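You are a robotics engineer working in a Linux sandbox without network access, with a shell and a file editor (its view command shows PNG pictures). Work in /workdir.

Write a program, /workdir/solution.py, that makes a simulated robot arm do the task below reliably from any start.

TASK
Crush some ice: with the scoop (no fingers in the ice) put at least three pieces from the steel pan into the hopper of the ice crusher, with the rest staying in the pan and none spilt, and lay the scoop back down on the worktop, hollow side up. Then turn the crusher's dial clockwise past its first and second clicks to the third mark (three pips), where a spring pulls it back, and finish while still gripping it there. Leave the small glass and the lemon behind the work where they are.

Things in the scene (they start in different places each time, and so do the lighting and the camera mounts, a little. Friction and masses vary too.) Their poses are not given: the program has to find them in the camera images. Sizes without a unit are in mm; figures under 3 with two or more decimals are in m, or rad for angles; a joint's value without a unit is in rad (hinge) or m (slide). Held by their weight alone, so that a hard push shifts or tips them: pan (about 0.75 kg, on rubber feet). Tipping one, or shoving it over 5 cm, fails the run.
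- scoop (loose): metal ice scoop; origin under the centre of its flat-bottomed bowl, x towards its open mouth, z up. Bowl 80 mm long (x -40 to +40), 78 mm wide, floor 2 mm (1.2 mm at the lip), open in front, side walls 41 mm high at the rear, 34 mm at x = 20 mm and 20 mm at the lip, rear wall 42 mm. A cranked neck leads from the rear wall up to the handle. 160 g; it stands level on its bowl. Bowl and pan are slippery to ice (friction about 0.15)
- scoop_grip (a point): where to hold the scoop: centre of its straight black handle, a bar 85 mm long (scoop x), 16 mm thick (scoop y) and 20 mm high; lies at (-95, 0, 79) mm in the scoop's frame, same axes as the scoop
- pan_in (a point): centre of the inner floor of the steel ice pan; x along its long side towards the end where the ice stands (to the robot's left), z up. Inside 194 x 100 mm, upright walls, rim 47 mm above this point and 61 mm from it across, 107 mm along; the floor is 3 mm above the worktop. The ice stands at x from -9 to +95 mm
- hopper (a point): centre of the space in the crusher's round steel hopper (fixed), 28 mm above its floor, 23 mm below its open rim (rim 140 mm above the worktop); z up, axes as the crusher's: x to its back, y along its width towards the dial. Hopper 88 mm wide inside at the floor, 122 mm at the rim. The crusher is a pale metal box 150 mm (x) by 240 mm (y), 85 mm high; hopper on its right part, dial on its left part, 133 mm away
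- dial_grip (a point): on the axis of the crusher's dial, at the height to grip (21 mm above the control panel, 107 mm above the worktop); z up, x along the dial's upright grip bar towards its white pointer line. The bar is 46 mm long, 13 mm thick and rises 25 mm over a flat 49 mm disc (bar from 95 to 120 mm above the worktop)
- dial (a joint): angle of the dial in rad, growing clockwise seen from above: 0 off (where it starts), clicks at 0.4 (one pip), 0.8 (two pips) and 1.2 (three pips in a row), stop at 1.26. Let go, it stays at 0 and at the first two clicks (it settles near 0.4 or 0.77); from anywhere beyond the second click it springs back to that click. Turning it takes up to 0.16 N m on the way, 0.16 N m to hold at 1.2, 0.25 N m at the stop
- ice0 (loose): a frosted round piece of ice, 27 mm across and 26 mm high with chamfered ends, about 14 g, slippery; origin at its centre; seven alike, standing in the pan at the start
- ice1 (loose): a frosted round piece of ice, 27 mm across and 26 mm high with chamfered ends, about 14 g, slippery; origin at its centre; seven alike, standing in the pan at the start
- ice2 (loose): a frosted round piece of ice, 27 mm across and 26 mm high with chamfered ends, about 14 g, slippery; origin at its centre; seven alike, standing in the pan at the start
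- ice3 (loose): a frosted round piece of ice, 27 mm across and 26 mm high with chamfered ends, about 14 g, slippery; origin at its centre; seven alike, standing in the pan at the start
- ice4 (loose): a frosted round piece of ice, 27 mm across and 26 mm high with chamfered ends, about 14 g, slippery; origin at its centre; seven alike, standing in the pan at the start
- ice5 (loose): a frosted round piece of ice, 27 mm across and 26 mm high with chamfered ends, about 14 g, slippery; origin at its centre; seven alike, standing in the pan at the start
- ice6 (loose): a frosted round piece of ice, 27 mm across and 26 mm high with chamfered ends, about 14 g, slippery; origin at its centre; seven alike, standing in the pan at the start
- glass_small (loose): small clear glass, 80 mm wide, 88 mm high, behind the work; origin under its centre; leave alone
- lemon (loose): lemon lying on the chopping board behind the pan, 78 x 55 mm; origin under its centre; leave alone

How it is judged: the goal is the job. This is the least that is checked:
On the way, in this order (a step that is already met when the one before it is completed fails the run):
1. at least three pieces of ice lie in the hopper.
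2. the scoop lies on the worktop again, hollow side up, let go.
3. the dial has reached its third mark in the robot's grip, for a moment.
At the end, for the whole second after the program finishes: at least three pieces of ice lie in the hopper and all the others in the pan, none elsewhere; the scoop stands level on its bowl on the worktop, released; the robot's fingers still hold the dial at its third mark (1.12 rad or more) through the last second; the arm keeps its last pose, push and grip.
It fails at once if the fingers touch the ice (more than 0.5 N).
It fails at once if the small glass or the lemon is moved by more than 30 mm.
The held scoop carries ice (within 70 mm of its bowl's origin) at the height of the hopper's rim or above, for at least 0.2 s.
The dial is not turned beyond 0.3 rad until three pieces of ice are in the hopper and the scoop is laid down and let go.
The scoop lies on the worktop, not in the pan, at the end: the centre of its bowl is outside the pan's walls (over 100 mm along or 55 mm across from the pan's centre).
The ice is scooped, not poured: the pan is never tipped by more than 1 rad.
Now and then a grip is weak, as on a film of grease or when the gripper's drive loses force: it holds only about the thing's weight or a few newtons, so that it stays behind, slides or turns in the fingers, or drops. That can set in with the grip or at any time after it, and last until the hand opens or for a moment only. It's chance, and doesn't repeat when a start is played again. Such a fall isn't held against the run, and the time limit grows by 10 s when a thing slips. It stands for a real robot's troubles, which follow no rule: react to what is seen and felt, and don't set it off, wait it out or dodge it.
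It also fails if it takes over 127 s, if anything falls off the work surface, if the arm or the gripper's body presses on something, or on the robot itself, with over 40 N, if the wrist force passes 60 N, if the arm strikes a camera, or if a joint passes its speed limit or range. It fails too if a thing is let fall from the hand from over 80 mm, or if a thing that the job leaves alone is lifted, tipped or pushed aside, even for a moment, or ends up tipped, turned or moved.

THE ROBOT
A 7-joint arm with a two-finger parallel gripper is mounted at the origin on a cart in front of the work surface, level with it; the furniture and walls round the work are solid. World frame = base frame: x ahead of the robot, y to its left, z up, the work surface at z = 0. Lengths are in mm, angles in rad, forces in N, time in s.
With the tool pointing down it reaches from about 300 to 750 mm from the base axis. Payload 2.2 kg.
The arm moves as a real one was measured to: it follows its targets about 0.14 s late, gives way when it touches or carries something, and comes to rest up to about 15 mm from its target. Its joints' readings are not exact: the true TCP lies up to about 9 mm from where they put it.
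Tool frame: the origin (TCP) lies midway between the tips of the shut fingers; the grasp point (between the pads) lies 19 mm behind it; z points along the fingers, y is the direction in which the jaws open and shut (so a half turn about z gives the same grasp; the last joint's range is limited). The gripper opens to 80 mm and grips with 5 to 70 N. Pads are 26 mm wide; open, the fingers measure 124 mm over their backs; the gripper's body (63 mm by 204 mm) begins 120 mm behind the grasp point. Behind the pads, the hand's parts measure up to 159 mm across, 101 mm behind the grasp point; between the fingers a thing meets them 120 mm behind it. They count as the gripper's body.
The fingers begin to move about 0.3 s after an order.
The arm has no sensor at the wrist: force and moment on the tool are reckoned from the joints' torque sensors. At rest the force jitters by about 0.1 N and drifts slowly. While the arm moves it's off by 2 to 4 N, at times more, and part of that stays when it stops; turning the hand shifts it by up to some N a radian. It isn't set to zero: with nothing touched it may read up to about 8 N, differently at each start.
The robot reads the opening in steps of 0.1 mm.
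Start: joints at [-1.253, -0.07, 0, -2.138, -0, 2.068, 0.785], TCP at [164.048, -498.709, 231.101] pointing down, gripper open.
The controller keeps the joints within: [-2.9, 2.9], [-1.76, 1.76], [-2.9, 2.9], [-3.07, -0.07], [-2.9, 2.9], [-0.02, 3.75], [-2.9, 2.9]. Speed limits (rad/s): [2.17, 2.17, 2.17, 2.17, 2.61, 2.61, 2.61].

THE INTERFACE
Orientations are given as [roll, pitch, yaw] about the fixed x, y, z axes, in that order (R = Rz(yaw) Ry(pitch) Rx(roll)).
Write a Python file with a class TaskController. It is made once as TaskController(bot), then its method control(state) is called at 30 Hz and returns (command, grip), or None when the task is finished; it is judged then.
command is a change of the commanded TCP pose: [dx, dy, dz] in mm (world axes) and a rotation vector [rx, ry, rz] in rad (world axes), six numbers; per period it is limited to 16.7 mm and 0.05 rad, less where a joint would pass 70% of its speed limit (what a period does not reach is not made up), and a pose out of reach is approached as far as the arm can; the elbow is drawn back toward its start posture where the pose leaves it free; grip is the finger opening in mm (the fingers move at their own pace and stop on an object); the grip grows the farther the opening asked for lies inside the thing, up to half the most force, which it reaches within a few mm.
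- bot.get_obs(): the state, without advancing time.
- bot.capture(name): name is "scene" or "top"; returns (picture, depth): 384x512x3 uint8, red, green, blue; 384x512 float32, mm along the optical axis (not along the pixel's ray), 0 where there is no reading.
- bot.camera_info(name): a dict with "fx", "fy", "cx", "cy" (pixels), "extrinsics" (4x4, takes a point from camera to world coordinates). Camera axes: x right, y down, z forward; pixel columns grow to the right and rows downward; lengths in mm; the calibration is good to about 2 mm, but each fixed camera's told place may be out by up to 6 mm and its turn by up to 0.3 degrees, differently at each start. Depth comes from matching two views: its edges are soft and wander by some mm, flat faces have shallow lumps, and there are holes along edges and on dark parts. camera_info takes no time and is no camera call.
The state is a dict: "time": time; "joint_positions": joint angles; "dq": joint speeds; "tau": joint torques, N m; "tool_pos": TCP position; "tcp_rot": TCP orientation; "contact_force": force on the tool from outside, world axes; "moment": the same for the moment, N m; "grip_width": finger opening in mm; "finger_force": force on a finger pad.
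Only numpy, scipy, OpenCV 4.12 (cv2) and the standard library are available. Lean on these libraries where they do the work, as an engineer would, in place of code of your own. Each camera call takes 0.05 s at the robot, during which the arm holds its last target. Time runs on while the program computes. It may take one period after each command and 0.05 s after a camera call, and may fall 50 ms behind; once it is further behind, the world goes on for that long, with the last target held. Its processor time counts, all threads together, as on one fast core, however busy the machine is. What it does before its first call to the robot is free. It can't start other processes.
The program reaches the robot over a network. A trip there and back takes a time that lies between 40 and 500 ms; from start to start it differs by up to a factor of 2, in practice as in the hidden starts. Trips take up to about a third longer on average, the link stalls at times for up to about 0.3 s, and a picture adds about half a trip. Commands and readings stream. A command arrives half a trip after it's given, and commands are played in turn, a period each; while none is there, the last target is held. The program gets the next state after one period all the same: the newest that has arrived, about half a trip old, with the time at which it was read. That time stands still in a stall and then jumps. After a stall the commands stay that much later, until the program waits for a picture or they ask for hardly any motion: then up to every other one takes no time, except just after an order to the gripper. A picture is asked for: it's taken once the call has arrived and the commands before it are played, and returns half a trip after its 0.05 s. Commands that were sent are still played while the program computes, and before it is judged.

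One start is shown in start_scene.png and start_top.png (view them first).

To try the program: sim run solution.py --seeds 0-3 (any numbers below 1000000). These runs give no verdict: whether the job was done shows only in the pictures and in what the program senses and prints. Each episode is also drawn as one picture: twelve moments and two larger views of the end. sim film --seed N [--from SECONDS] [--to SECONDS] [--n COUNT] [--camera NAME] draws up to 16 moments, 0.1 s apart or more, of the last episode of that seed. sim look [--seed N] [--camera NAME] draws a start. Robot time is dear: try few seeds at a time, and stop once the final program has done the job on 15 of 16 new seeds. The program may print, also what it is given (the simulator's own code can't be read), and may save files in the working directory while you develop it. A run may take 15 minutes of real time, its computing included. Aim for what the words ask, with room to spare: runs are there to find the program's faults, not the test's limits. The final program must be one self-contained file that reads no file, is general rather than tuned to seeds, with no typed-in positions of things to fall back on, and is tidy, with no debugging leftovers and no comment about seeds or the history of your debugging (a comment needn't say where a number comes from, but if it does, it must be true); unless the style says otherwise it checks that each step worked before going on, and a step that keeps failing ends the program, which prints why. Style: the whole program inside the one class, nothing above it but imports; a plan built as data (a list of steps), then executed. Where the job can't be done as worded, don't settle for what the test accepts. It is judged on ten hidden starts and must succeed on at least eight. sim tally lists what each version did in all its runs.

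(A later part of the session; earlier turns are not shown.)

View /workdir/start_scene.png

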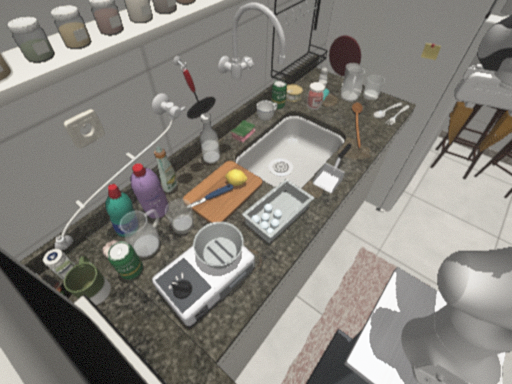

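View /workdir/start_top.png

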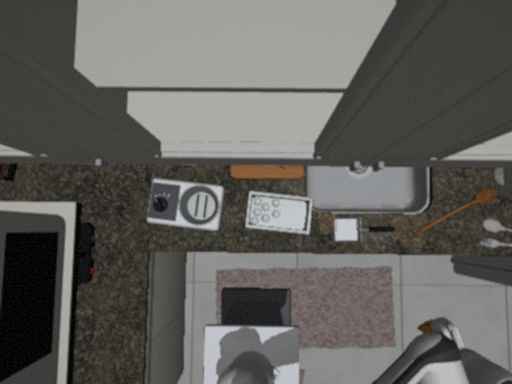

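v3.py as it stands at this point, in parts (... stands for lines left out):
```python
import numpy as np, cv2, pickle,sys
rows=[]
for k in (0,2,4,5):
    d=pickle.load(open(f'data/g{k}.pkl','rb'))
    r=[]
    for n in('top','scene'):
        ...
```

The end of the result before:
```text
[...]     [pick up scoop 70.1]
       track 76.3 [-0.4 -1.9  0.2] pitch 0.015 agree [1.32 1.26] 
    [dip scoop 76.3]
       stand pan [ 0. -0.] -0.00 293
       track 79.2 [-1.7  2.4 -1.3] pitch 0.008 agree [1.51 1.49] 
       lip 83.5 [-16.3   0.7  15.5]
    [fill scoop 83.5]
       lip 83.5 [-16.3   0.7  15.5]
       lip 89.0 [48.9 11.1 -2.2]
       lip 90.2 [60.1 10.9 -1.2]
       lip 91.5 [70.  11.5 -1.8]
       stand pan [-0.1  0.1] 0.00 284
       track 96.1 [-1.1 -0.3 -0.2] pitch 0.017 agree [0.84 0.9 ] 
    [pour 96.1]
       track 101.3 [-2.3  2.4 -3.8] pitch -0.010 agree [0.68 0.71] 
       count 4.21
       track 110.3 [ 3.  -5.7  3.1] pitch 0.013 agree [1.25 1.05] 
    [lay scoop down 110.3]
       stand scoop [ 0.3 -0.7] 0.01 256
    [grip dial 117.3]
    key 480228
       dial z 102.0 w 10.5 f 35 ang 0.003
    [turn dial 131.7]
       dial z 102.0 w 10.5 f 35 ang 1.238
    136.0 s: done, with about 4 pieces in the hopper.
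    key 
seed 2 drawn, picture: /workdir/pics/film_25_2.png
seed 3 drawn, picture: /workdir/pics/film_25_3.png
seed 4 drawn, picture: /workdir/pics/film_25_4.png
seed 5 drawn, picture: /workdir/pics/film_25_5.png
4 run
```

```bash
cd /workdir; python3 an.py 505141 20 35; cp v.png v3.png; cp v2.png v4.png; python3 an.py 480228 8 62
```

View /workdir/v3.png

View /workdir/v.png

View /workdir/v2.png

View /workdir/pics/film_25_3.png

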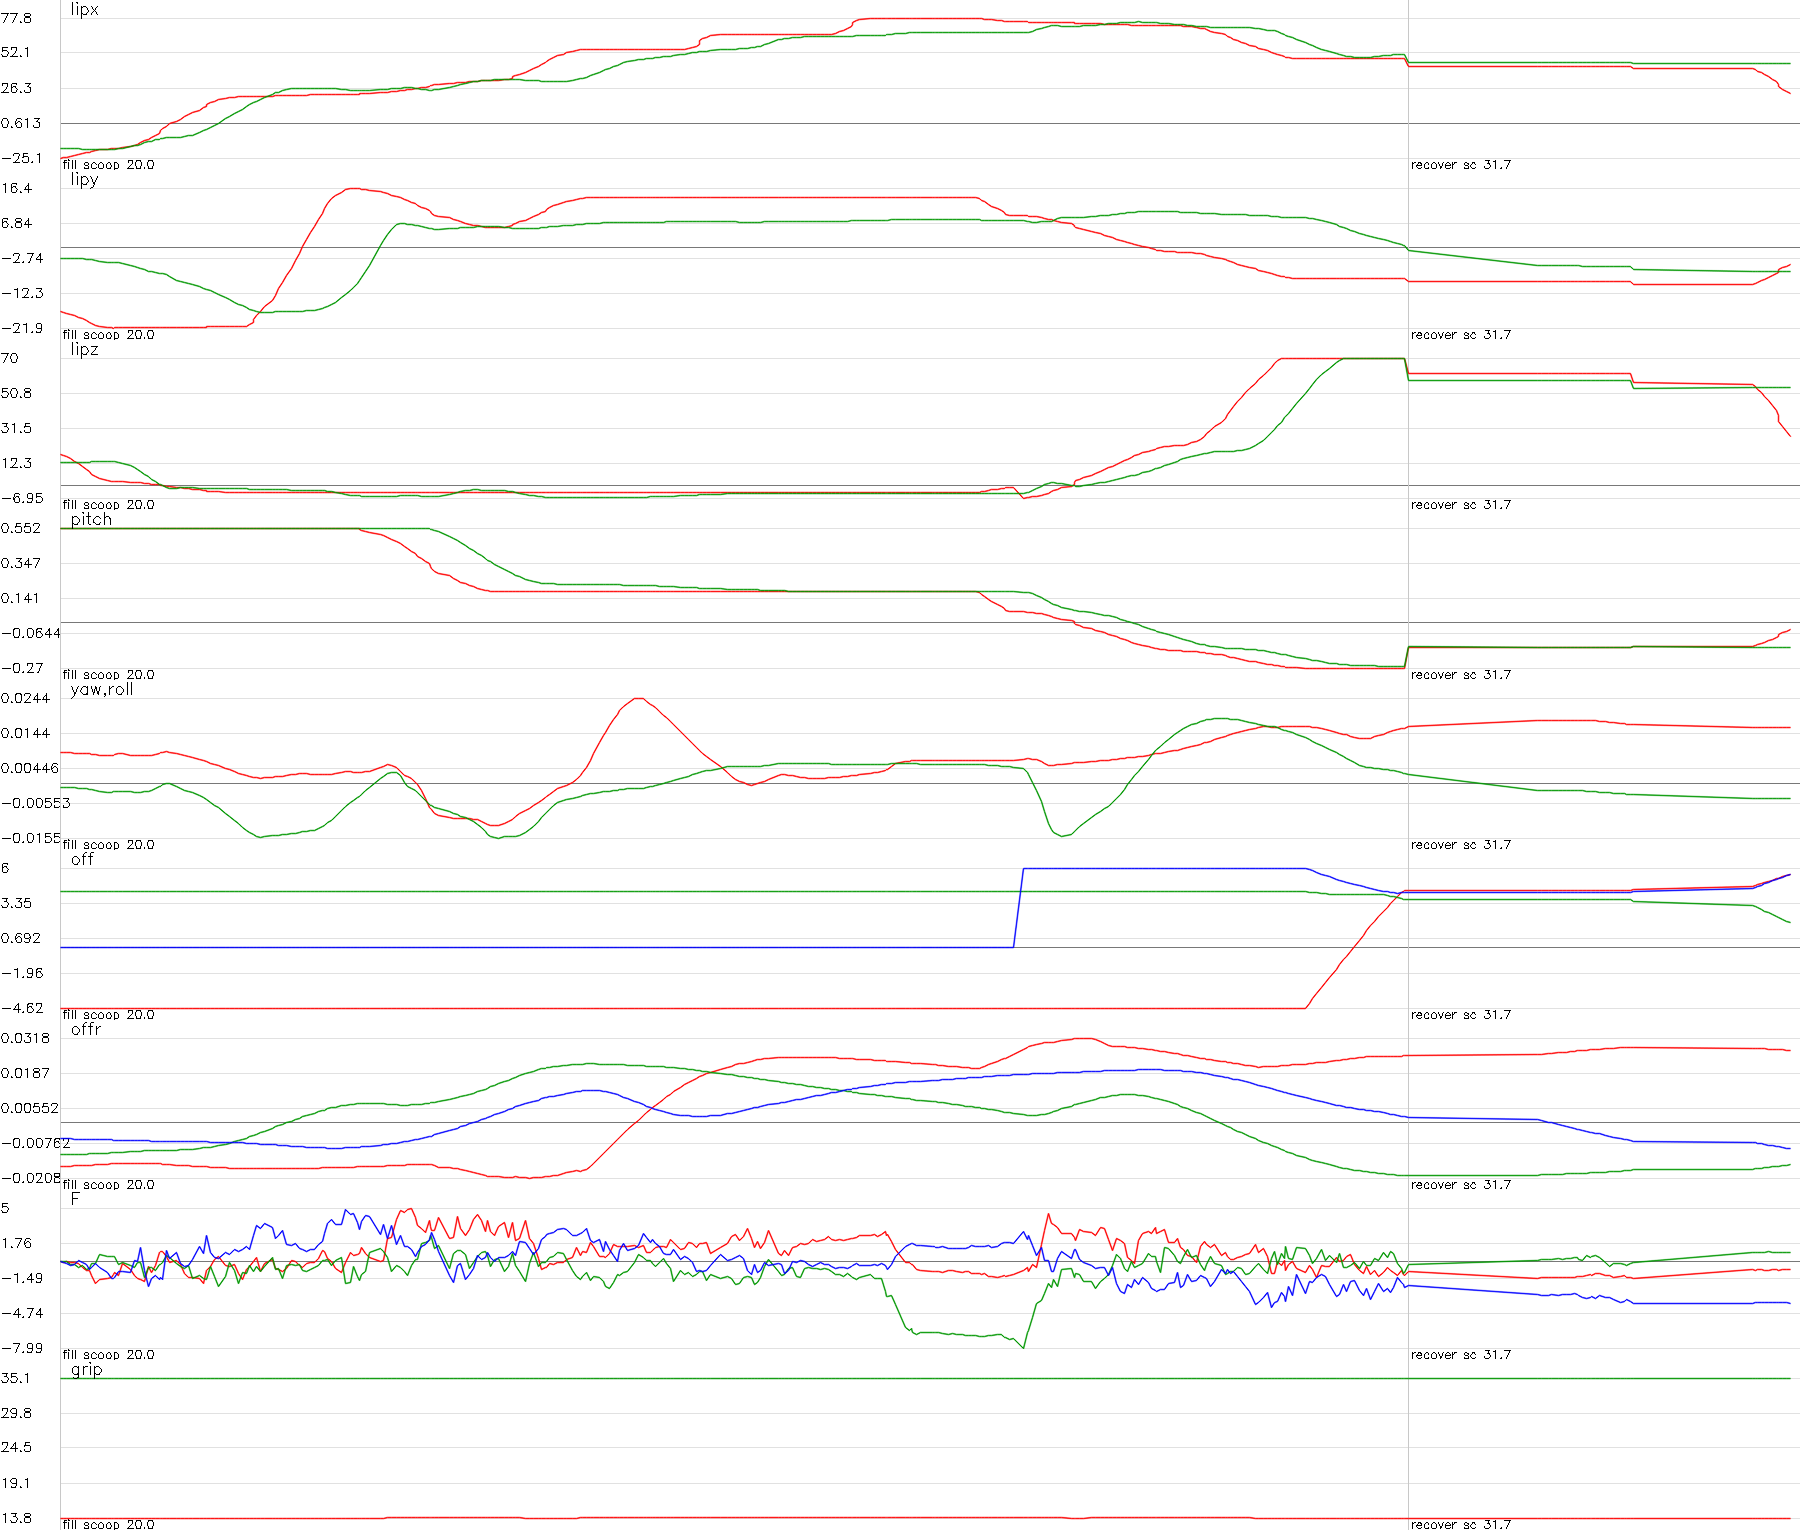

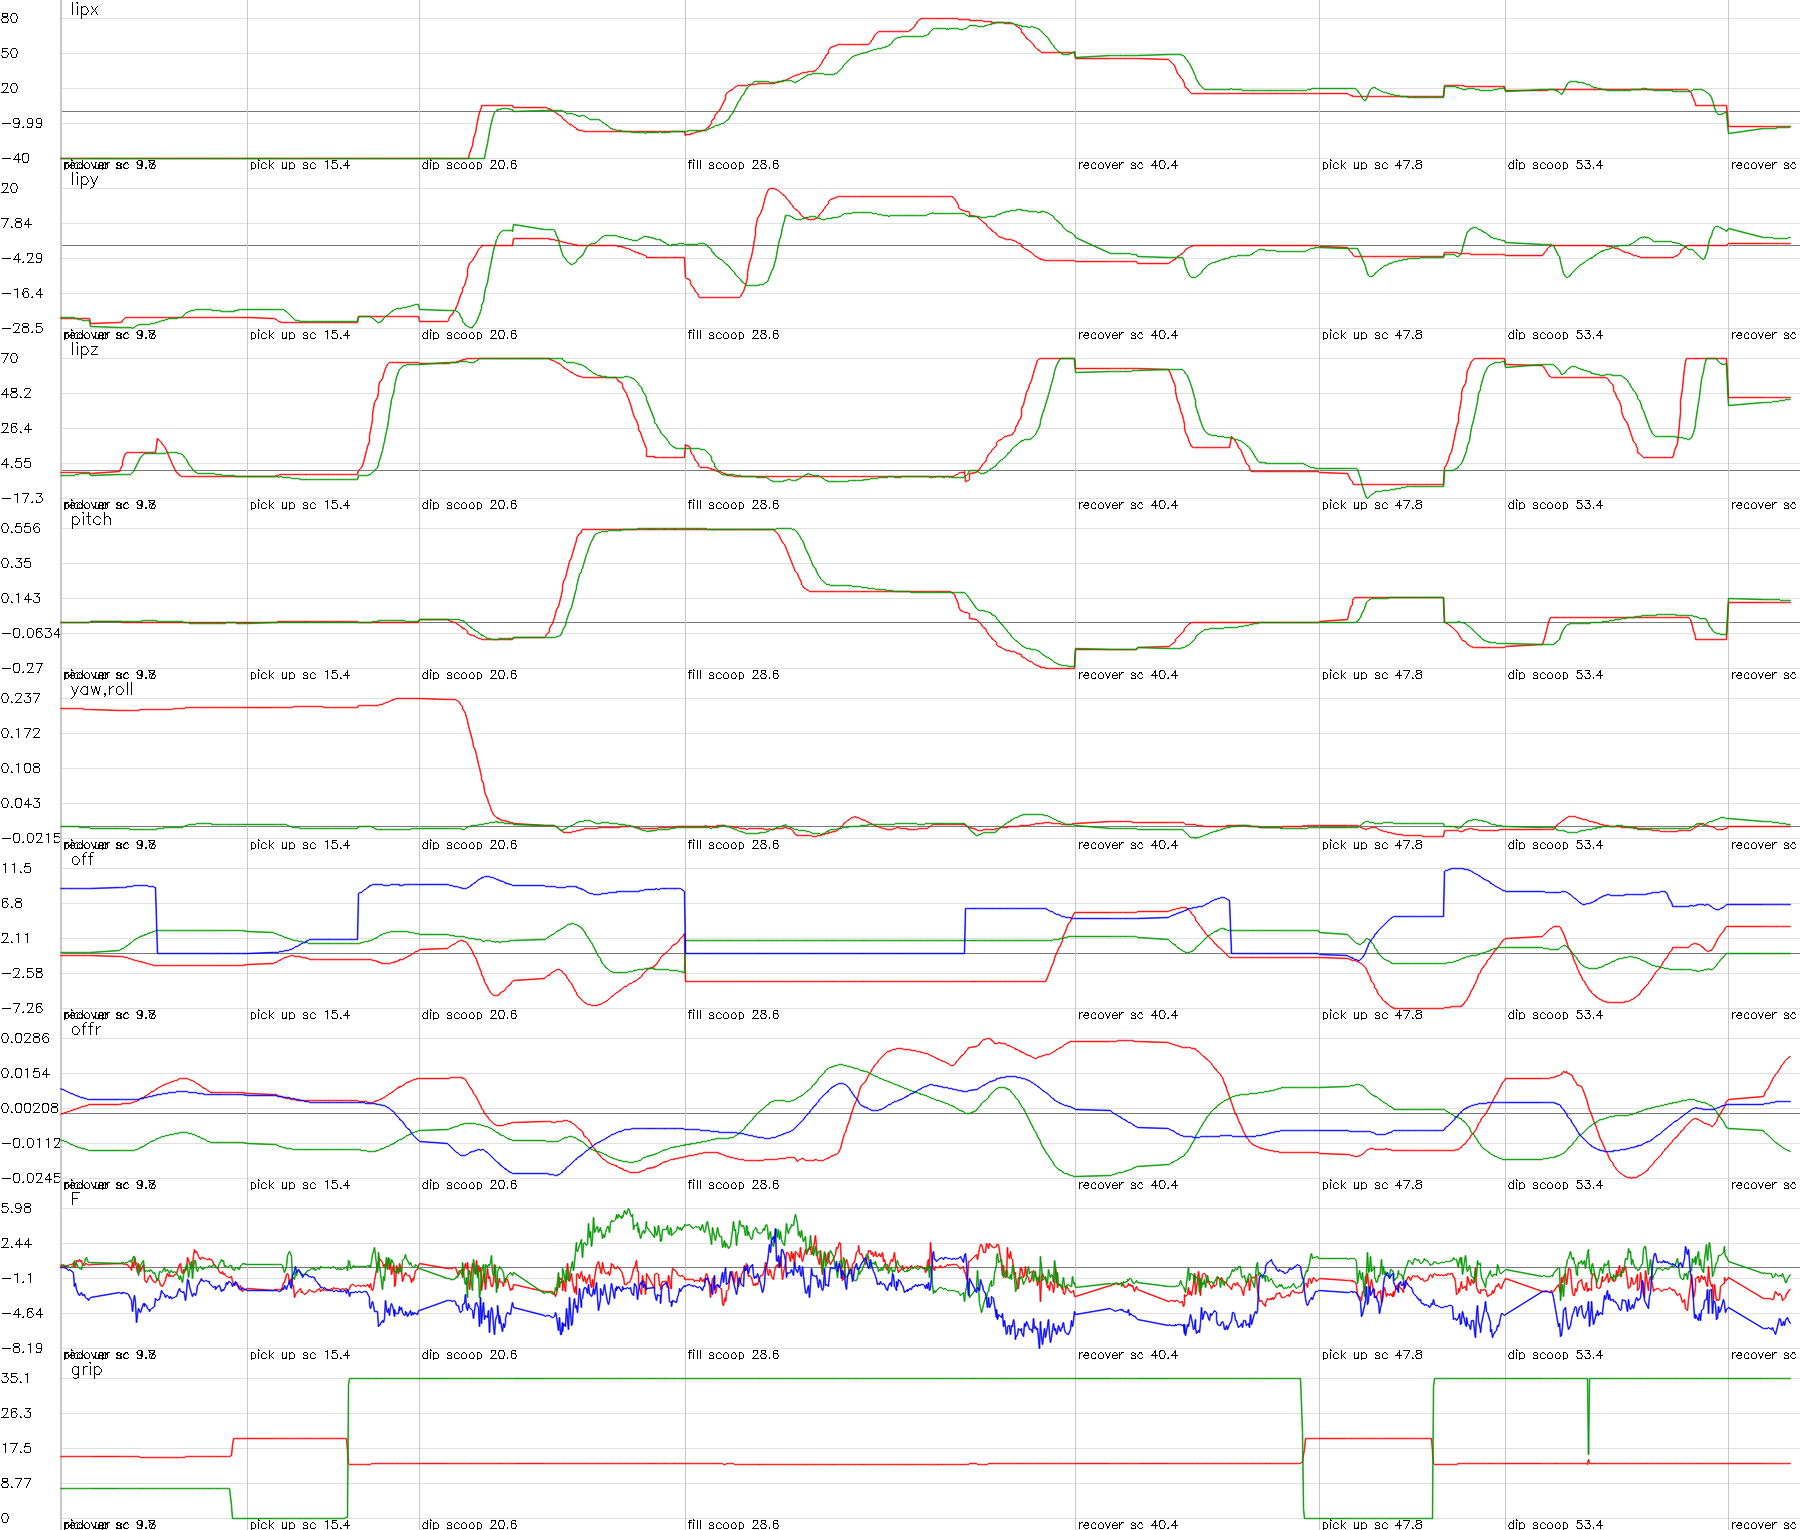

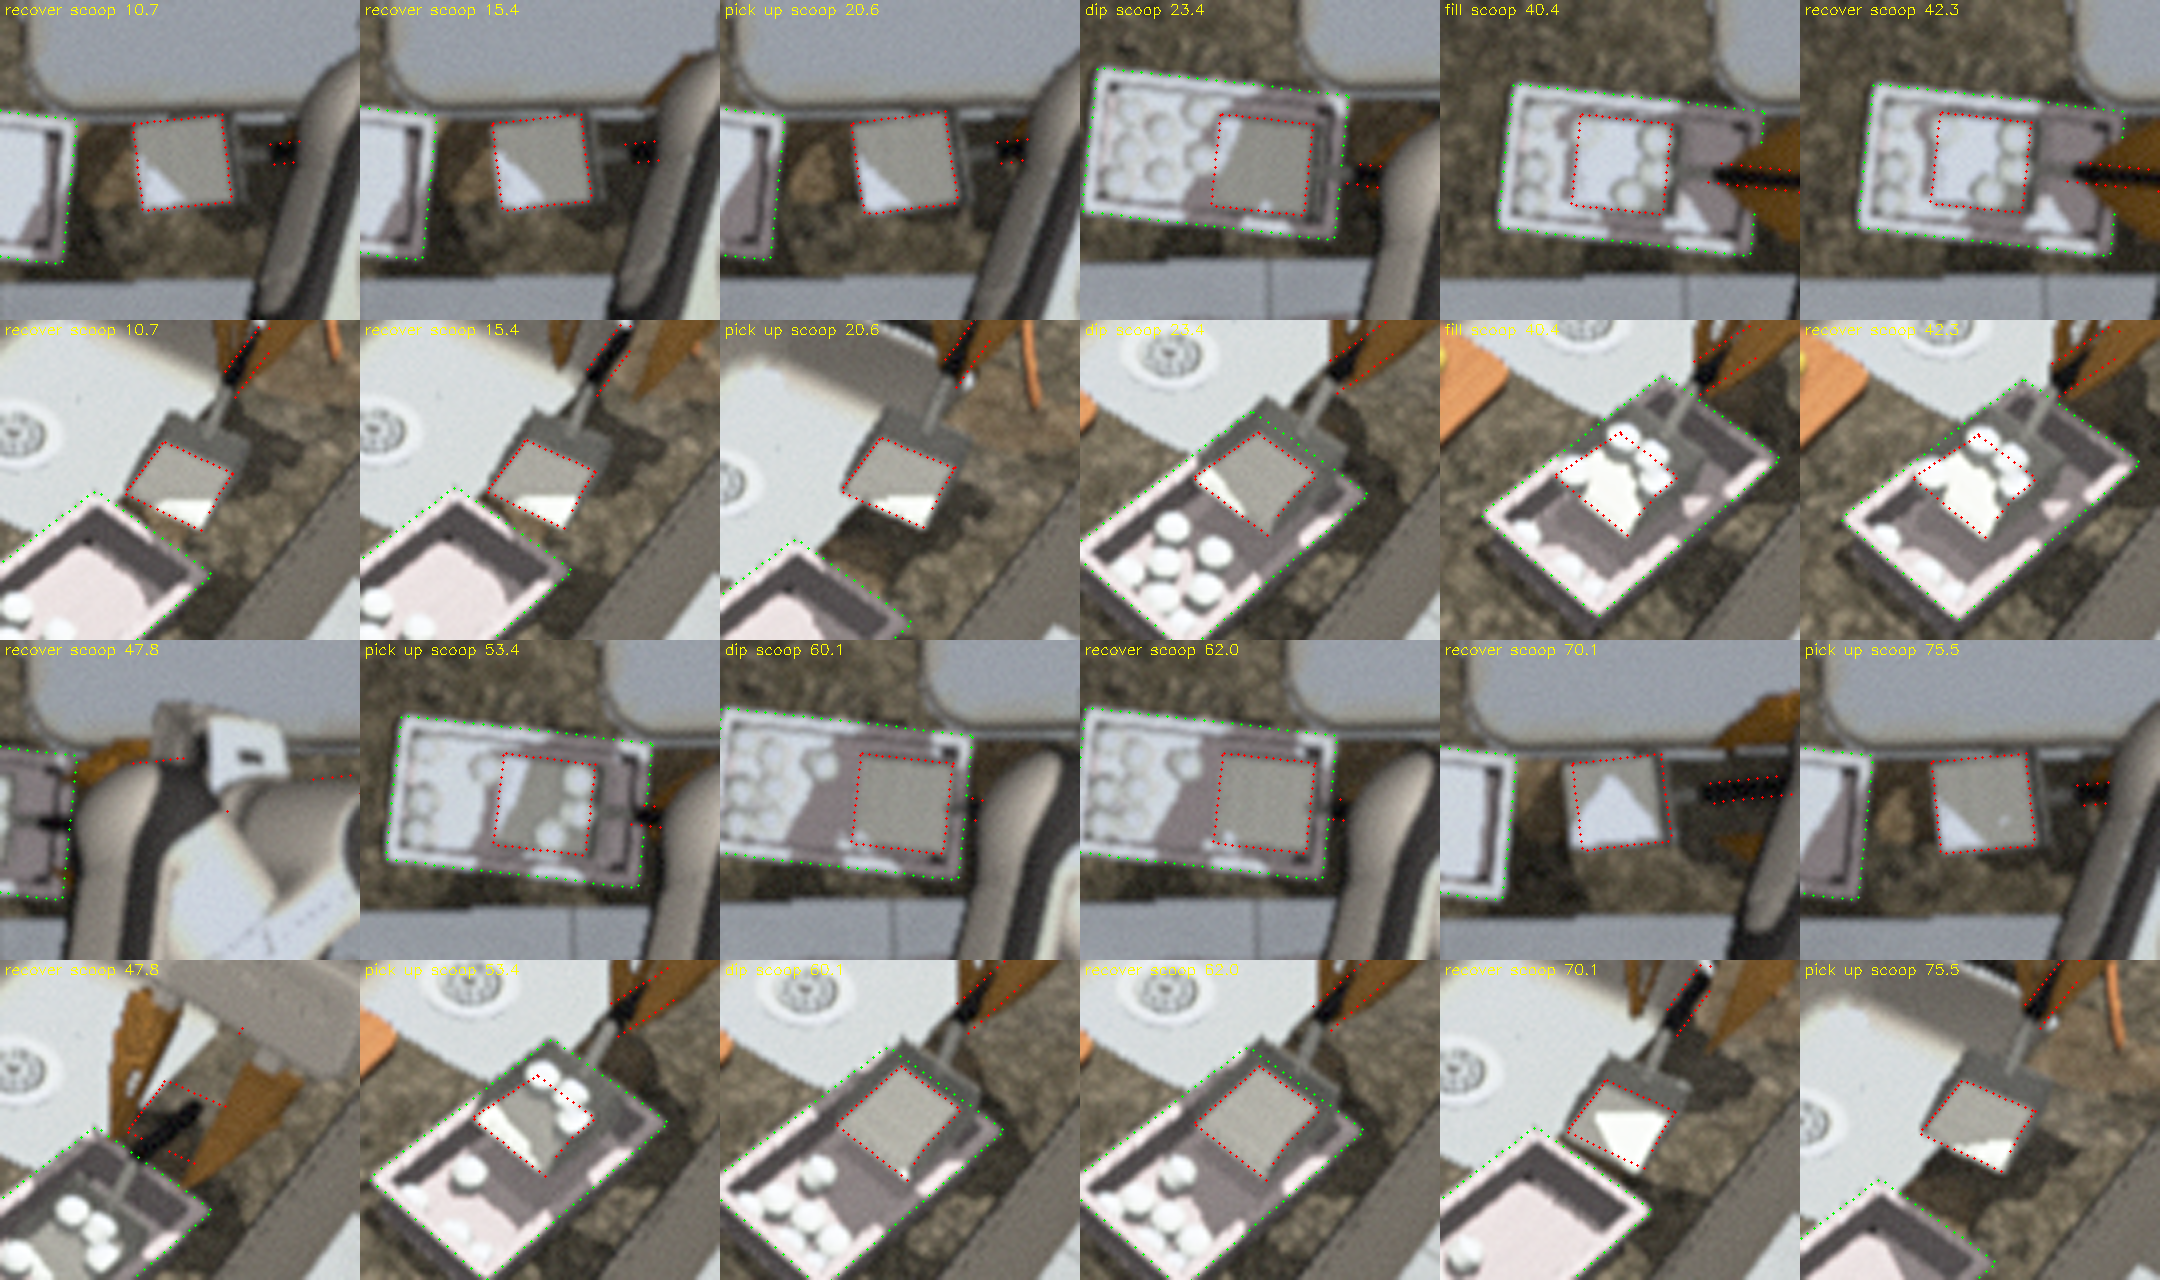

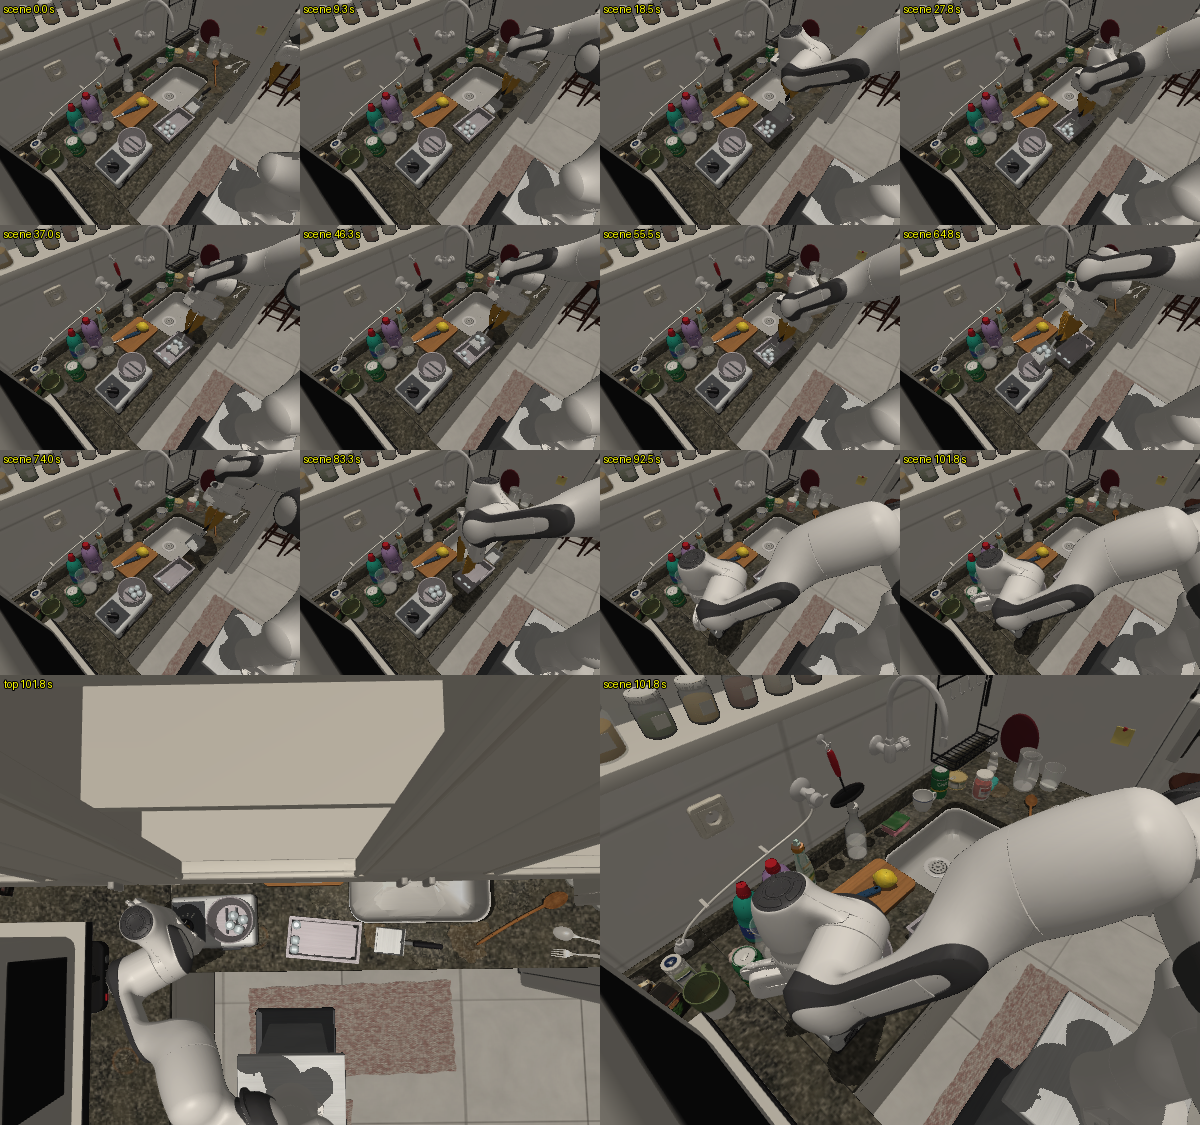

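```bash
cd /workdir; python3 - <<'E'
from ed import Ed
e=Ed()
e.B("        # name, action, when","        self.run =",'''        def scoop_wanted():
            return short_of_ice() or self.in_pan(self.scoop)

        def scoop_outside_pan():
            return short_of_ice() and self.lip_in_pan()[2] > 30

        # name, action, when it is needed, step to go back to when it fails, tries allowed
        self.plan = [
            ("survey", self.survey, always, "survey", 3),
            ("recover scoop", self.recover_scoop, lambda: self.slipped, "recover scoop", 3),
            ("pick up scoop", self.pick_up_scoop, scoop_wanted, "recover scoop", 4),
            ("dip scoop", self.dip_scoop, scoop_outside_pan, "dip scoop", 4),
            ("fill scoop", self.fill_scoop, short_of_ice, "dip scoop", 4),
            ("pour", self.pour, short_of_ice, "dip scoop", 3),
            ("lay scoop down", self.lay_scoop_down, lambda: self.holding, "recover scoop", 3),
            ("reach dial", self.reach_dial, always, "reach dial", 3),
            ("grip dial", self.grip_dial, always, "grip dial", 4),
            ("turn dial", self.turn_dial, always, "grip dial", 4),
        ]
''')
e.R("        self.pieces_in_hopper = 0\n","        self.dip_blocked = False    # the last try to lower the scoop into the pan met something\n        self.pieces_in_hopper = 0\n")
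e.R("        self.rest = self.scoop\n","        self.rest = self.resting_place(views[\"top\"])\n")
e.B("    def recover_scoop","    def fill_scoop",'''    def recover_scoop(self):
        """After a slip: set the scoop down if it still hangs in the fingers, and see where it stands."""
        self.carry_on = True
        if self.holding:
            yield from self.pause(self.LAG / 2, self.TURN_ONLY)
            self.measure_scoop(self.look())
            scoop = self.hand() @ self.in_hand
            x, _, z = self.lip_in_pan()
            with_ice = self.in_pan(scoop) and (x > 20 or z < 30)
            place = self.in_pan_frame(-42, 0, 0, 0) if with_ice else self.rest
            yield from self.set_down(place)
            views = self.look()
            self.scoop, support = self.refine_standing("scoop", place, views)
            if support > 80:
                self.pieces_in_hopper = self.count_hopper(views["scene"])
                return
        yield from self.release()
        yield from self.move(self.raised(self.goal, max(240 - self.goal[2, 3], 0)))
        yield from self.move(self.aside, speed=250)
        views = self.look()
        self.pieces_in_hopper = self.count_hopper(views["scene"])
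        self.pan = self.refine_standing("pan", self.pan, views)[0]
        likeness, rough = self.search("scoop", self.plan_view(views["top"]))
        rough = self.raised(rough, self.PAN_FLOOR * self.in_pan(rough))
        self.scoop, support = self.refine_standing("scoop", rough, views)
        self.require(likeness > 0.45 and support > 100, "the scoop is not standing upright anywhere in view")

    def pick_up_scoop(self):
        """Grip the handle and lift. A scoop that stands in the pan is left there, ready to be filled."""
        grasp = self.scoop @ self.frame(self.SCOOP_GRIP, pitch=self.LEAN) @ self.frame(-self.PINCH)
        if np.linalg.norm(self.difference(grasp, self.goal)[:3]) > 45:
            yield from self.move(self.raised(grasp, 75), speed=200)
        yield from self.move(grasp, speed=70)
        yield from self.settle(4)
        yield from self.close_fingers()
        self.require(12 < self.state["grip_width"] < 17 and self.state["finger_force"] > 25,
                     "the fingers did not close firmly on the handle")
        self.in_hand = np.linalg.inv(self.hand()) @ self.scoop
        self.holding = True
        if not self.in_pan(self.scoop):
            self.offset[2] += self.SAG
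            yield from self.move(self.raised(self.goal, 70), speed=70)
            yield from self.settle(12)
            turn = self.measure_scoop(self.look())
            if abs(turn) > 0.045:
                raise self.Slipped(f"the scoop turned by {turn:.2f} rad as it was lifted")

    def dip_scoop(self):
        """Lower the lip steeply into the pan behind the ice; farther back and steeper after a blocked try."""
        x, pitch = (-45, 0.95) if self.dip_blocked else (-17, self.STEEP)
        yield from self.move_lip(self.in_pan_frame(5, 0, 72, -0.1))
        yield from self.settle(10)
        views = self.look()
        self.forward_offset = self.offset[:2].copy()
        self.pan = self.refine_standing("pan", self.pan, views)[0]
        yield from self.check_scoop(views)
        yield from self.move_lip(self.in_pan_frame(x, 0, 58, pitch), turn_rate=0.5)
        yield from self.settle(4)
        yield from self.move_lip(self.in_pan_frame(x, -4, 8, pitch), speed=40)
        yield from self.pause(self.LAG)
        self.dip_blocked = self.lip_in_pan()[2] > 22
        if self.dip_blocked:
            yield from self.move_lip(self.in_pan_frame(x, 0, 72, pitch), correct=self.TURN_ONLY)
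            yield from self.pause(self.LAG, self.TURN_ONLY)
            raise self.StepFailed("the scoop came down on the pan's rim or on ice")

''')
e.R('''            if attempt or reached < 0:
                sweep_at = max(reached + 5, 22)
                yield from slide(reached, -18, 2, self.STEEP)
                yield from slide(sweep_at, -18, -4, self.STEEP)
                yield from slide(sweep_at + 2, 20, -4, self.STEEP, speed=40)
                reached = sweep_at + 12
            yield from slide(reached, 9, -4, 0.18)
            for goal in (57, 68, 80):''','''            sweep_at = max(reached + 5, 22)
            yield from slide(max(reached, -15), -18, 2, self.STEEP)
            yield from slide(sweep_at, -18, -4, self.STEEP)
            yield from slide(sweep_at + 2, 20, -4, self.STEEP, speed=40)
            yield from slide(sweep_at + 12, 9, -4, 0.18)
            for goal in (57, 68, 77):''')
e.R("if reached < goal - 9:","if reached < goal - 11:")
e.R('''        yield from slide(reached + 8, 12, -1, 0.06)
        self.set_offset([*self.forward_offset, self.SAG])
        yield from slide(reached + 5, 2, 22, -0.17, speed=22)
        yield from slide(50, -5, 75, -0.27, speed=55)
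        yield from self.settle(10)''','''        yield from slide(reached + 3, 12, -4, 0.08, speed=12)
        self.set_offset([*self.forward_offset, self.SAG])
        yield from slide(reached + 3, 2, 22, -0.17, speed=22)
        yield from slide(55, -5, 75, self.CARRY, speed=55)
        yield from self.settle(12)''')
e.R("        self.check_scoop(views, 0.09)\n","        yield from self.check_scoop(views)\n")
e.R("rim[2] + 40, -0.27)","rim[2] + 52, self.CARRY)")
e.R('''lip(-10, 38, -0.22), speed=110)
        yield from self.settle(8)
        self.measure_scoop(self.look())
''','''lip(-10, 50, self.CARRY), speed=110)
        yield from self.settle(10)
        self.measure_scoop(self.look())
        if self.droop() > 0.6:
            raise self.Slipped("the scoop swung down in the fingers")
''')
e.R('''        yield from self.settle(10)
        views = self.look()
        self.pieces_in_hopper = self.count_hopper(views["scene"])
        enough = self.pieces_in_hopper >= self.PIECES_WANTED
        self.check_scoop(views, np.inf if enough else 0.05)
        self.require(enough, f"only {self.pieces_in_hopper} pieces are in the hopper")
''','''        yield from self.settle(12)
        views = self.look()
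        self.measure_scoop(views)
        self.pieces_in_hopper = self.count_hopper(views["scene"])
        self.require(self.pieces_in_hopper >= self.PIECES_WANTED,
                     f"only {self.pieces_in_hopper} pieces are in the hopper")
''')
e.R('''        yield from self.pause(0.3)
        self.scoop, support''','''        self.scoop, support''')
e.R("droop = max(self.pitch_of(self.in_hand) + self.LEAN - 0.15, 0)","droop = max(self.droop() - 0.15, 0)")
e.R('''        yield from self.move_lip(self.raised(landing, 14), speed=70)
        yield from self.settle(5)''','''        elif lip[2, 3] < 20 and droop == 0:
            landing = place @ self.frame(self.LIP)
        yield from self.move_lip(self.raised(landing, 14), speed=70)
        yield from self.settle(6)'''.replace('''        elif lip[2, 3] < 20 and droop == 0:
            landing = place @ self.frame(self.LIP)
''',''))
e.B("    def grip_dial","    def dial_is_held",'''    def reach_dial(self):
        """Lower the open fingers around the dial until they rest on the panel, which tells their true height."""
        yield from self.move(self.raised(self.goal, max(185 - self.goal[2, 3], 0)))
        yield from self.move(self.dial_pose(110, 0), speed=260)
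        yield from self.move(self.dial_pose(45, 0), speed=80)
        yield from self.settle(7)
        yield from self.move(self.dial_pose(10, 0), speed=50)
        yield from self.move(self.dial_pose(-14, 0), speed=25, correct=self.TURN_ONLY)
        yield from self.pause(self.LAG, self.TURN_ONLY)
        self.panel_height = self.hand()[2, 3] - self.DIAL[2]
        self.require(self.panel_height < 14, "the fingers came down on something above the panel")

    def grip_dial(self):
        """Close the fingers on the bar just above the disc, wherever the spring has left it."""
        yield from self.release()
        pose = self.dial_pose(self.panel_height + 15, min(self.dial_angle, self.SECOND_CLICK))
        yield from self.move(pose, speed=50, correct=self.TURN_ONLY)
        yield from self.settle(4)
        yield from self.close_fingers()
        self.require(self.dial_is_held(), "the fingers did not close firmly on the dial's bar")

''')
e.R("        self.offset[:2] = 0\n","        self.set_offset([0, 0, self.offset[2]])\n")
e.R('''        if self.holding and self.state["finger_force"] < 15 and not self.carry_on:
''','''        if self.state["finger_force"] > 15:
            self.firm_at = self.state["time"]
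        elif self.holding and not self.carry_on and self.state["time"] > self.firm_at + 0.4:
''')
e.R('''        end = self.state["time"] + 2.5
        while self.state["finger_force"]''','''        end = self.state["time"] + 2.0
        while self.state["finger_force"]''')
e.B("    def check_scoop","    def track_scoop",'''    def droop(self):
        """How far the scoop has turned mouth down in the fingers since it was gripped."""
        return self.pitch_of(self.in_hand) + self.LEAN

    def check_scoop(self, views):
        """A scoop that has turned a little is brought back to its pose. If it turns further, the grip is bad."""
        meant = self.goal @ self.in_hand @ self.frame(self.LIP)
        turn = self.measure_scoop(views)
        if abs(turn) > 0.05 and abs(self.droop()) < 0.3:
            yield from self.move_lip(meant, speed=40, turn_rate=0.3)
            yield from self.settle(10)
            turn = self.measure_scoop(self.look())
        if abs(turn) > 0.05 or abs(self.droop()) > 0.3:
            raise self.Slipped(f"the scoop has turned by {self.droop():.2f} rad in the fingers")

''')
e.R('''    def count_hopper''','''    def resting_place(self, view):
        """The scoop's first place, moved to the middle of the flat worktop there, away from any edge."""
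        points = self.cloud("top", view)[0]
        away = points - self.scoop[:3, 3] - (0, 0, self.level("top", view))
        flat = away[np.all(abs(away) < (130, 40, 14), axis=1), 0]
        return self.slide(self.scoop, (np.mean(np.percentile(flat, [2, 98])), 0, 0))

    def count_hopper''')
e.R("PIECE_VOLUME = 14000.0","PIECE_VOLUME = 15000.0          # mm3, as a piece shows in the depth picture")
e.R("    PAN_FLOOR =","    CARRY = -0.3                    # pitch that keeps the ice at the back of the bowl\n    PAN_FLOOR =")
e.save()
E
cat > t6.py <<'E'
from t1 import *
from viz import cloud
for k in range(8):
    d=pickle.load(open(f'data/g{k}.pkl','rb'));c=mk(d);c.pause=lambda s:iter(())
    list(c.survey()); print(c.scoop[:2,3],c.rest[:2,3])
for n in('top','scene'):
  W=cloud(d[n][0][1],d[n+'_i'])[d[n][0][1]>0]
  for z in range(150,950,100):
    P=W[(abs(W[:,2]-z-50)<50)&(W[:,1]>-300)&(W[:,1]<480)&(W[:,0]>330)]
    if len(P)>20: print(n,z,np.percentile(P[:,0],.5).round())
E
python3 t6.py; sh run.sh 6-11 | grep -v "^       stand pan \[.0.[01] .0.[01]"
```

```text
[ 484.202 -291.135] [ 465.858 -291.135]
[ 484.135 -300.317] [ 474.29  -300.317]
[ 500.691 -310.342] [ 471.827 -310.342]
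[ 475.222 -305.442] [ 468.914 -305.442]
[ 472.086 -313.407] [ 466.8   -313.407]
[ 495.931 -317.861] [ 472.243 -317.861]
[ 501.62  -321.523] [ 475.661 -321.523]
[ 482.935 -333.498] [ 469.17  -333.498]
top 150 623.0
top 250 332.0
top 350 331.0
top 450 331.0
top 550 331.0
top 650 577.0
top 750 568.0
top 850 569.0
scene 150 823.0
scene 250 435.0
scene 350 381.0
scene 450 348.0
scene 550 331.0
seed 6: ran (73.82 s, 1.36 s of it while the program computed)
  peaks (forces smoothed over 0.04 s; joint_speed as a share of its limit): {'wrist_N': 12.16, 'joint_speed': 0.57}
  printed:
    [survey 0.0]
    [pick up scoop 0.1]
       track 13.2 [-0.6 -1.6 -0.4] pitch 0.007 agree [1.6  1.59] 
       lip 13.2 [-186.6   49.9   75.1]
    [dip scoop 13.2]
       stand pan [-0.1 -0.2] 0.00 294
       track 16.7 [-1.1  2.1 -2.4] pitch -0.003 agree [1.65 1.66] 
       lip 22.0 [-16.8   1.4  16.6]
    [fill scoop 22.0]
       lip 22.0 [-16.8   1.4  16.6]
       lip 27.6 [53.5 10.5 -2.9]
       lip 28.9 [66.5 10.7 -1.2]
       lip 30.1 [68.8 10.7 -1.3]
       stand pan [-0.  0.] -0.00 275
       track 35.2 [-6.6 -0.1 -1.9] pitch -0.000 agree [0.66 0.76] 
    [pour 35.2]
       track 40.1 [ 3.   2.8 -3.1] pitch -0.002 agree [0.76 0.83] 
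       track 49.1 [-1.9 -6.5 -0.6] pitch 0.011 agree [1.13 1.56] 
       count 4.3
    [lay scoop down 49.1]
       stand scoop [3.5 0.8] 0.01 236
    [reach dial 55.2]
    [grip dial 63.5]
       dial z 102.9 w 10.9 f 35 ang 0.004
    [turn dial 67.6]
       dial z 103.0 w 10.9 f 35 ang 1.234
    72.0 s: done, with about 4 pieces in the hopper.
    key 488009
seed 7: ran (74.89 s, 1.37 s of it while the program computed)
  peaks (forces smoothed over 0.04 s; joint_speed as a share of its limit): {'wrist_N': 8.53, 'joint_speed': 0.59}
  printed:
    [survey 0.0]
    [pick up scoop 0.1]
       track 13.3 [-0.1  5.1 -0.5] pitch 0.001 agree [1.42 1.33] 
       lip 13.3 [-203.4   38.9   76.4]
    [dip scoop 13.3]
       stand pan [-0.1  0. ] -0.00 292
       track 17.1 [-2.   0.4 -2. ] pitch -0.006 agree [1.53 1.56] 
       lip 22.2 [-16.2   0.8  16.3]
    [fill scoop 22.2]
       lip 22.2 [-16.2   0.8  16.3]
       lip 27.6 [52.4 13.  -3.8]
       lip 28.9 [67.4 12.  -2.9]
       lip 30.0 [69.2 12.4 -2.2]
       stand pan [0.1 2. ] 0.00 290
       track 35.3 [-5.7  2.8  2.5] pitch 0.008 agree [0.58 0.36] 
    [pour 35.3]
       track 40.6 [ -5.1   2.1 -10.8] pitch 0.100 agree [0.24 0.92] 
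       track 49.7 [ 1.  -5.8 -2.2] pitch -0.001 agree [1.32 1.37] 
       count 4.7
    [lay scoop down 49.7]
       stand scoop [2.9 2.1] 0.02 225
    [reach dial 55.8]
    [grip dial 65.5]
       dial z 103.2 w 10.9 f 35 ang 0.004
    [turn dial 68.7]
       dial z 103.3 w 10.9 f 35 ang 1.233
    73.1 s: done, with about 5 pieces in the hopper.
    key 504939
seed 8: ran (72.83 s, 1.23 s of it while the program computed)
  peaks (forces smoothed over 0.04 s; joint_speed as a share of its limit): {'wrist_N': 12.28, 'joint_speed': 0.51}
  printed:
    [survey 0.0]
    [pick up scoop 0.1]
       track 12.7 [-0.6  2.1 -0.7] pitch 0.005 agree [1.56 1.47] 
       lip 12.7 [-152.6   52.8   74.7]
    [dip scoop 12.7]
       stand pan [-0.1 -0. ] 0.00 287
       track 15.7 [-1.   0.4 -2. ] pitch -0.003 agree [1.47 1.47] 
       lip 21.0 [-16.7   2.2  16.2]
    [fill scoop 21.0]
       lip 21.0 [-16.7   2.2  16.2]
       lip 26.6 [52.4  9.5 -2.8]
       lip 27.8 [64.   8.8 -2.5]
       lip 29.0 [67.3  8.8 -2.8]
       stand pan [-0.1 -0. ] -0.00 272
       track 33.9 [-3.8 -0.2 -0.7] pitch 0.007 agree [0.99 1.06] 
    [pour 33.9]
       track 39.2 [ 1.   1.8 -3. ] pitch -0.002 agree [0.89 0.79] 
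       track 48.1 [-0.  -1.8  0.5] pitch 0.001 agree [1.21 1.36] 
       count 4.06
    [lay scoop down 48.1]
       stand scoop [2.2 0.1] 0.01 249
    [reach dial 54.2]
    [grip dial 62.5]
       dial z 103.1 w 10.8 f 35 ang 0.003
    [turn dial 66.9]
       dial z 103.2 w 10.8 f 35 ang 1.236
    71.2 s: done, with about 4 pieces in the hopper.
    key 479100
seed 9: ran (75.51 s, 1.52 s of it while the program computed)
  peaks (forces smoothed over 0.04 s; joint_speed as a share of its limit): {'wrist_N': 10.75, 'joint_speed': 0.58}
  printed:
    [survey 0.0]
    [pick up scoop 0.1]
       track 12.7 [-0.8  3.  -0.7] pitch 0.008 agree [1.58 1.63] 
       lip 12.7 [-154.1   79.1   74.9]
    [dip scoop 12.7]
       stand pan [-0.1  0. ] -0.00 296
       track 15.9 [-1. -1. -1.] pitch 0.004 agree [1.55 1.66] 
       lip 21.2 [-16.1   2.3  16.5]
    [fill scoop 21.2]
       lip 21.2 [-16.1   2.3  16.5]
       lip 26.8 [48.4  7.2 -4.1]
       lip 28.1 [61.7  6.  -4.2]
       lip 29.2 [65.7  5.8 -3.8]
       stand pan [-0.1  0. ] -0.00 274
       track 34.5 [-7.7  0.5 -5.6] pitch 0.107 agree [0.25 1.17] 
       track 36.8 [-2.3  1.  -3.8] pitch -0.003 agree [0.93 0.95] 
    [pour 36.8]
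       track 41.5 [1.2 3.  2.6] pitch -0.001 agree [1.13 1.13] 
       track 50.1 [ 1.7 -2.7 -0.5] pitch 0.001 agree [1.51 1.52] 
       count 3.73
    [lay scoop down 50.1]
       stand scoop [ 1.6 -0.6] 0.01 235
    [reach dial 56.1]
    [grip dial 64.9]
       dial z 103.8 w 10.8 f 35 ang 0.004
    [turn dial 69.5]
       dial z 103.8 w 10.8 f 35 ang 1.238
    73.8 s: done, with about 4 pieces in the hopper.
    key 477830
seed 10: ran (74.27 s, 1.71 s of it while the program computed)
  peaks (forces smoothed over 0.04 s; joint_speed as a share of its limit): {'wrist_N': 9.29, 'joint_speed': 0.6}
  printed:
    [survey 0.0]
    [pick up scoop 0.1]
       track 14.4 [-4.7  5.2  1.1] pitch 0.009 agree [1.38 1.57] 
       lip 14.4 [-137.4   44.3   77.3]
    [dip scoop 14.4]
       stand pan [ 0.1 -0. ] -0.00 257
       track 17.4 [-0.5 -0.5 -3.3] pitch -0.003 agree [1.37 1.61] 
       lip 22.6 [-17.    2.3  16.3]
    [fill scoop 22.6]
       lip 22.6 [-17.    2.3  16.3]
       lip 28.2 [53.9  9.9 -2.6]
       lip 29.4 [65.4  9.3 -2.4]
       lip 30.6 [69.   8.9 -2.9]
       stand pan [ 0.1 -0. ] 0.00 241
       track 35.6 [-3.7 -0.6 -3.4] pitch 0.005 agree [0.95 0.95] 
    [pour 35.6]
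       track 41.0 [0.4 0.6 0.3] pitch -0.003 agree [0.82 0.8 ] 
       track 49.7 [-0.5  1.4  1.4] pitch 0.010 agree [1.6  1.54] 
       count 4.44
    [lay scoop down 49.7]
       stand scoop [ 2.8 -1.3] 0.02 197
    [reach dial 55.8]
    [grip dial 65.0]
       dial z 102.2 w 10.9 f 35 ang 0.003
    [turn dial 68.2]
       dial z 102.3 w 10.9 f 35 ang 1.237
    72.5 s: done, with about 4 pieces in the hopper.
    key 492840
seed 11: ran (73.27 s, 1.51 s of it while the program computed)
  peaks (forces smoothed over 0.04 s; joint_speed as a share of its limit): {'wrist_N': 12.89, 'joint_speed': 0.58}
  printed:
    [survey 0.0]
    [pick up scoop 0.0]
       track 13.6 [ 0.6  8.6 -0. ] pitch 0.004 agree [1.48 1.51] 
       lip 13.6 [-198.1  -13.6   77.4]
    [dip scoop 13.6]
       stand pan [0. 0.] -0.00 281
       track 17.1 [-2.4  1.7 -1.6] pitch -0.003 agree [1.67 1.72] 
       lip 21.4 [-17.7   2.7  16.3]
    [fill scoop 21.4]
       lip 21.4 [-17.7   2.7  16.3]
       lip 26.9 [51.5 10.5 -2.8]
       lip 28.1 [65.3  9.9 -0.1]
       lip 29.2 [70.6 10.7 -0.1]
       stand pan [1.1 2. ] -0.00 279
       track 34.3 [5.8 1.4 1.2] pitch 0.001 agree [0.65 0.42] 
    [pour 34.3]
       track 39.2 [-12.3   1.6  -5.3] pitch 0.010 agree [0.42 0.85] 
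       track 48.0 [ 3.2 -4.3  0.6] pitch 0.017 agree [1.33 1.3 ] 
       count 3.96
    [lay scoop down 48.0]
       stand scoop [2.9 1.1] 0.02 249
    [reach dial 54.0]
    [grip dial 62.7]
       dial z 103.8 w 10.8 f 35 ang 0.005
    [turn dial 67.2]
       dial z 103.9 w 10.8 f 35 ang 1.235
    71.6 s: done, with about 4 pieces in the hopper.
    key 481146
seed 6 drawn, picture: /workdir/pics/film_31_6.png
seed 7 drawn, picture: /workdir/pics/film_31_7.png
seed 8 drawn, picture: /workdir/pics/film_31_8.png
seed 9 drawn, picture: /workdir/pics/film_31_9.png
seed 10 drawn, picture: /workdir/pics/film_31_10.png
seed 11 drawn, picture: /workdir/pics/film_31_11.png
6 run
```

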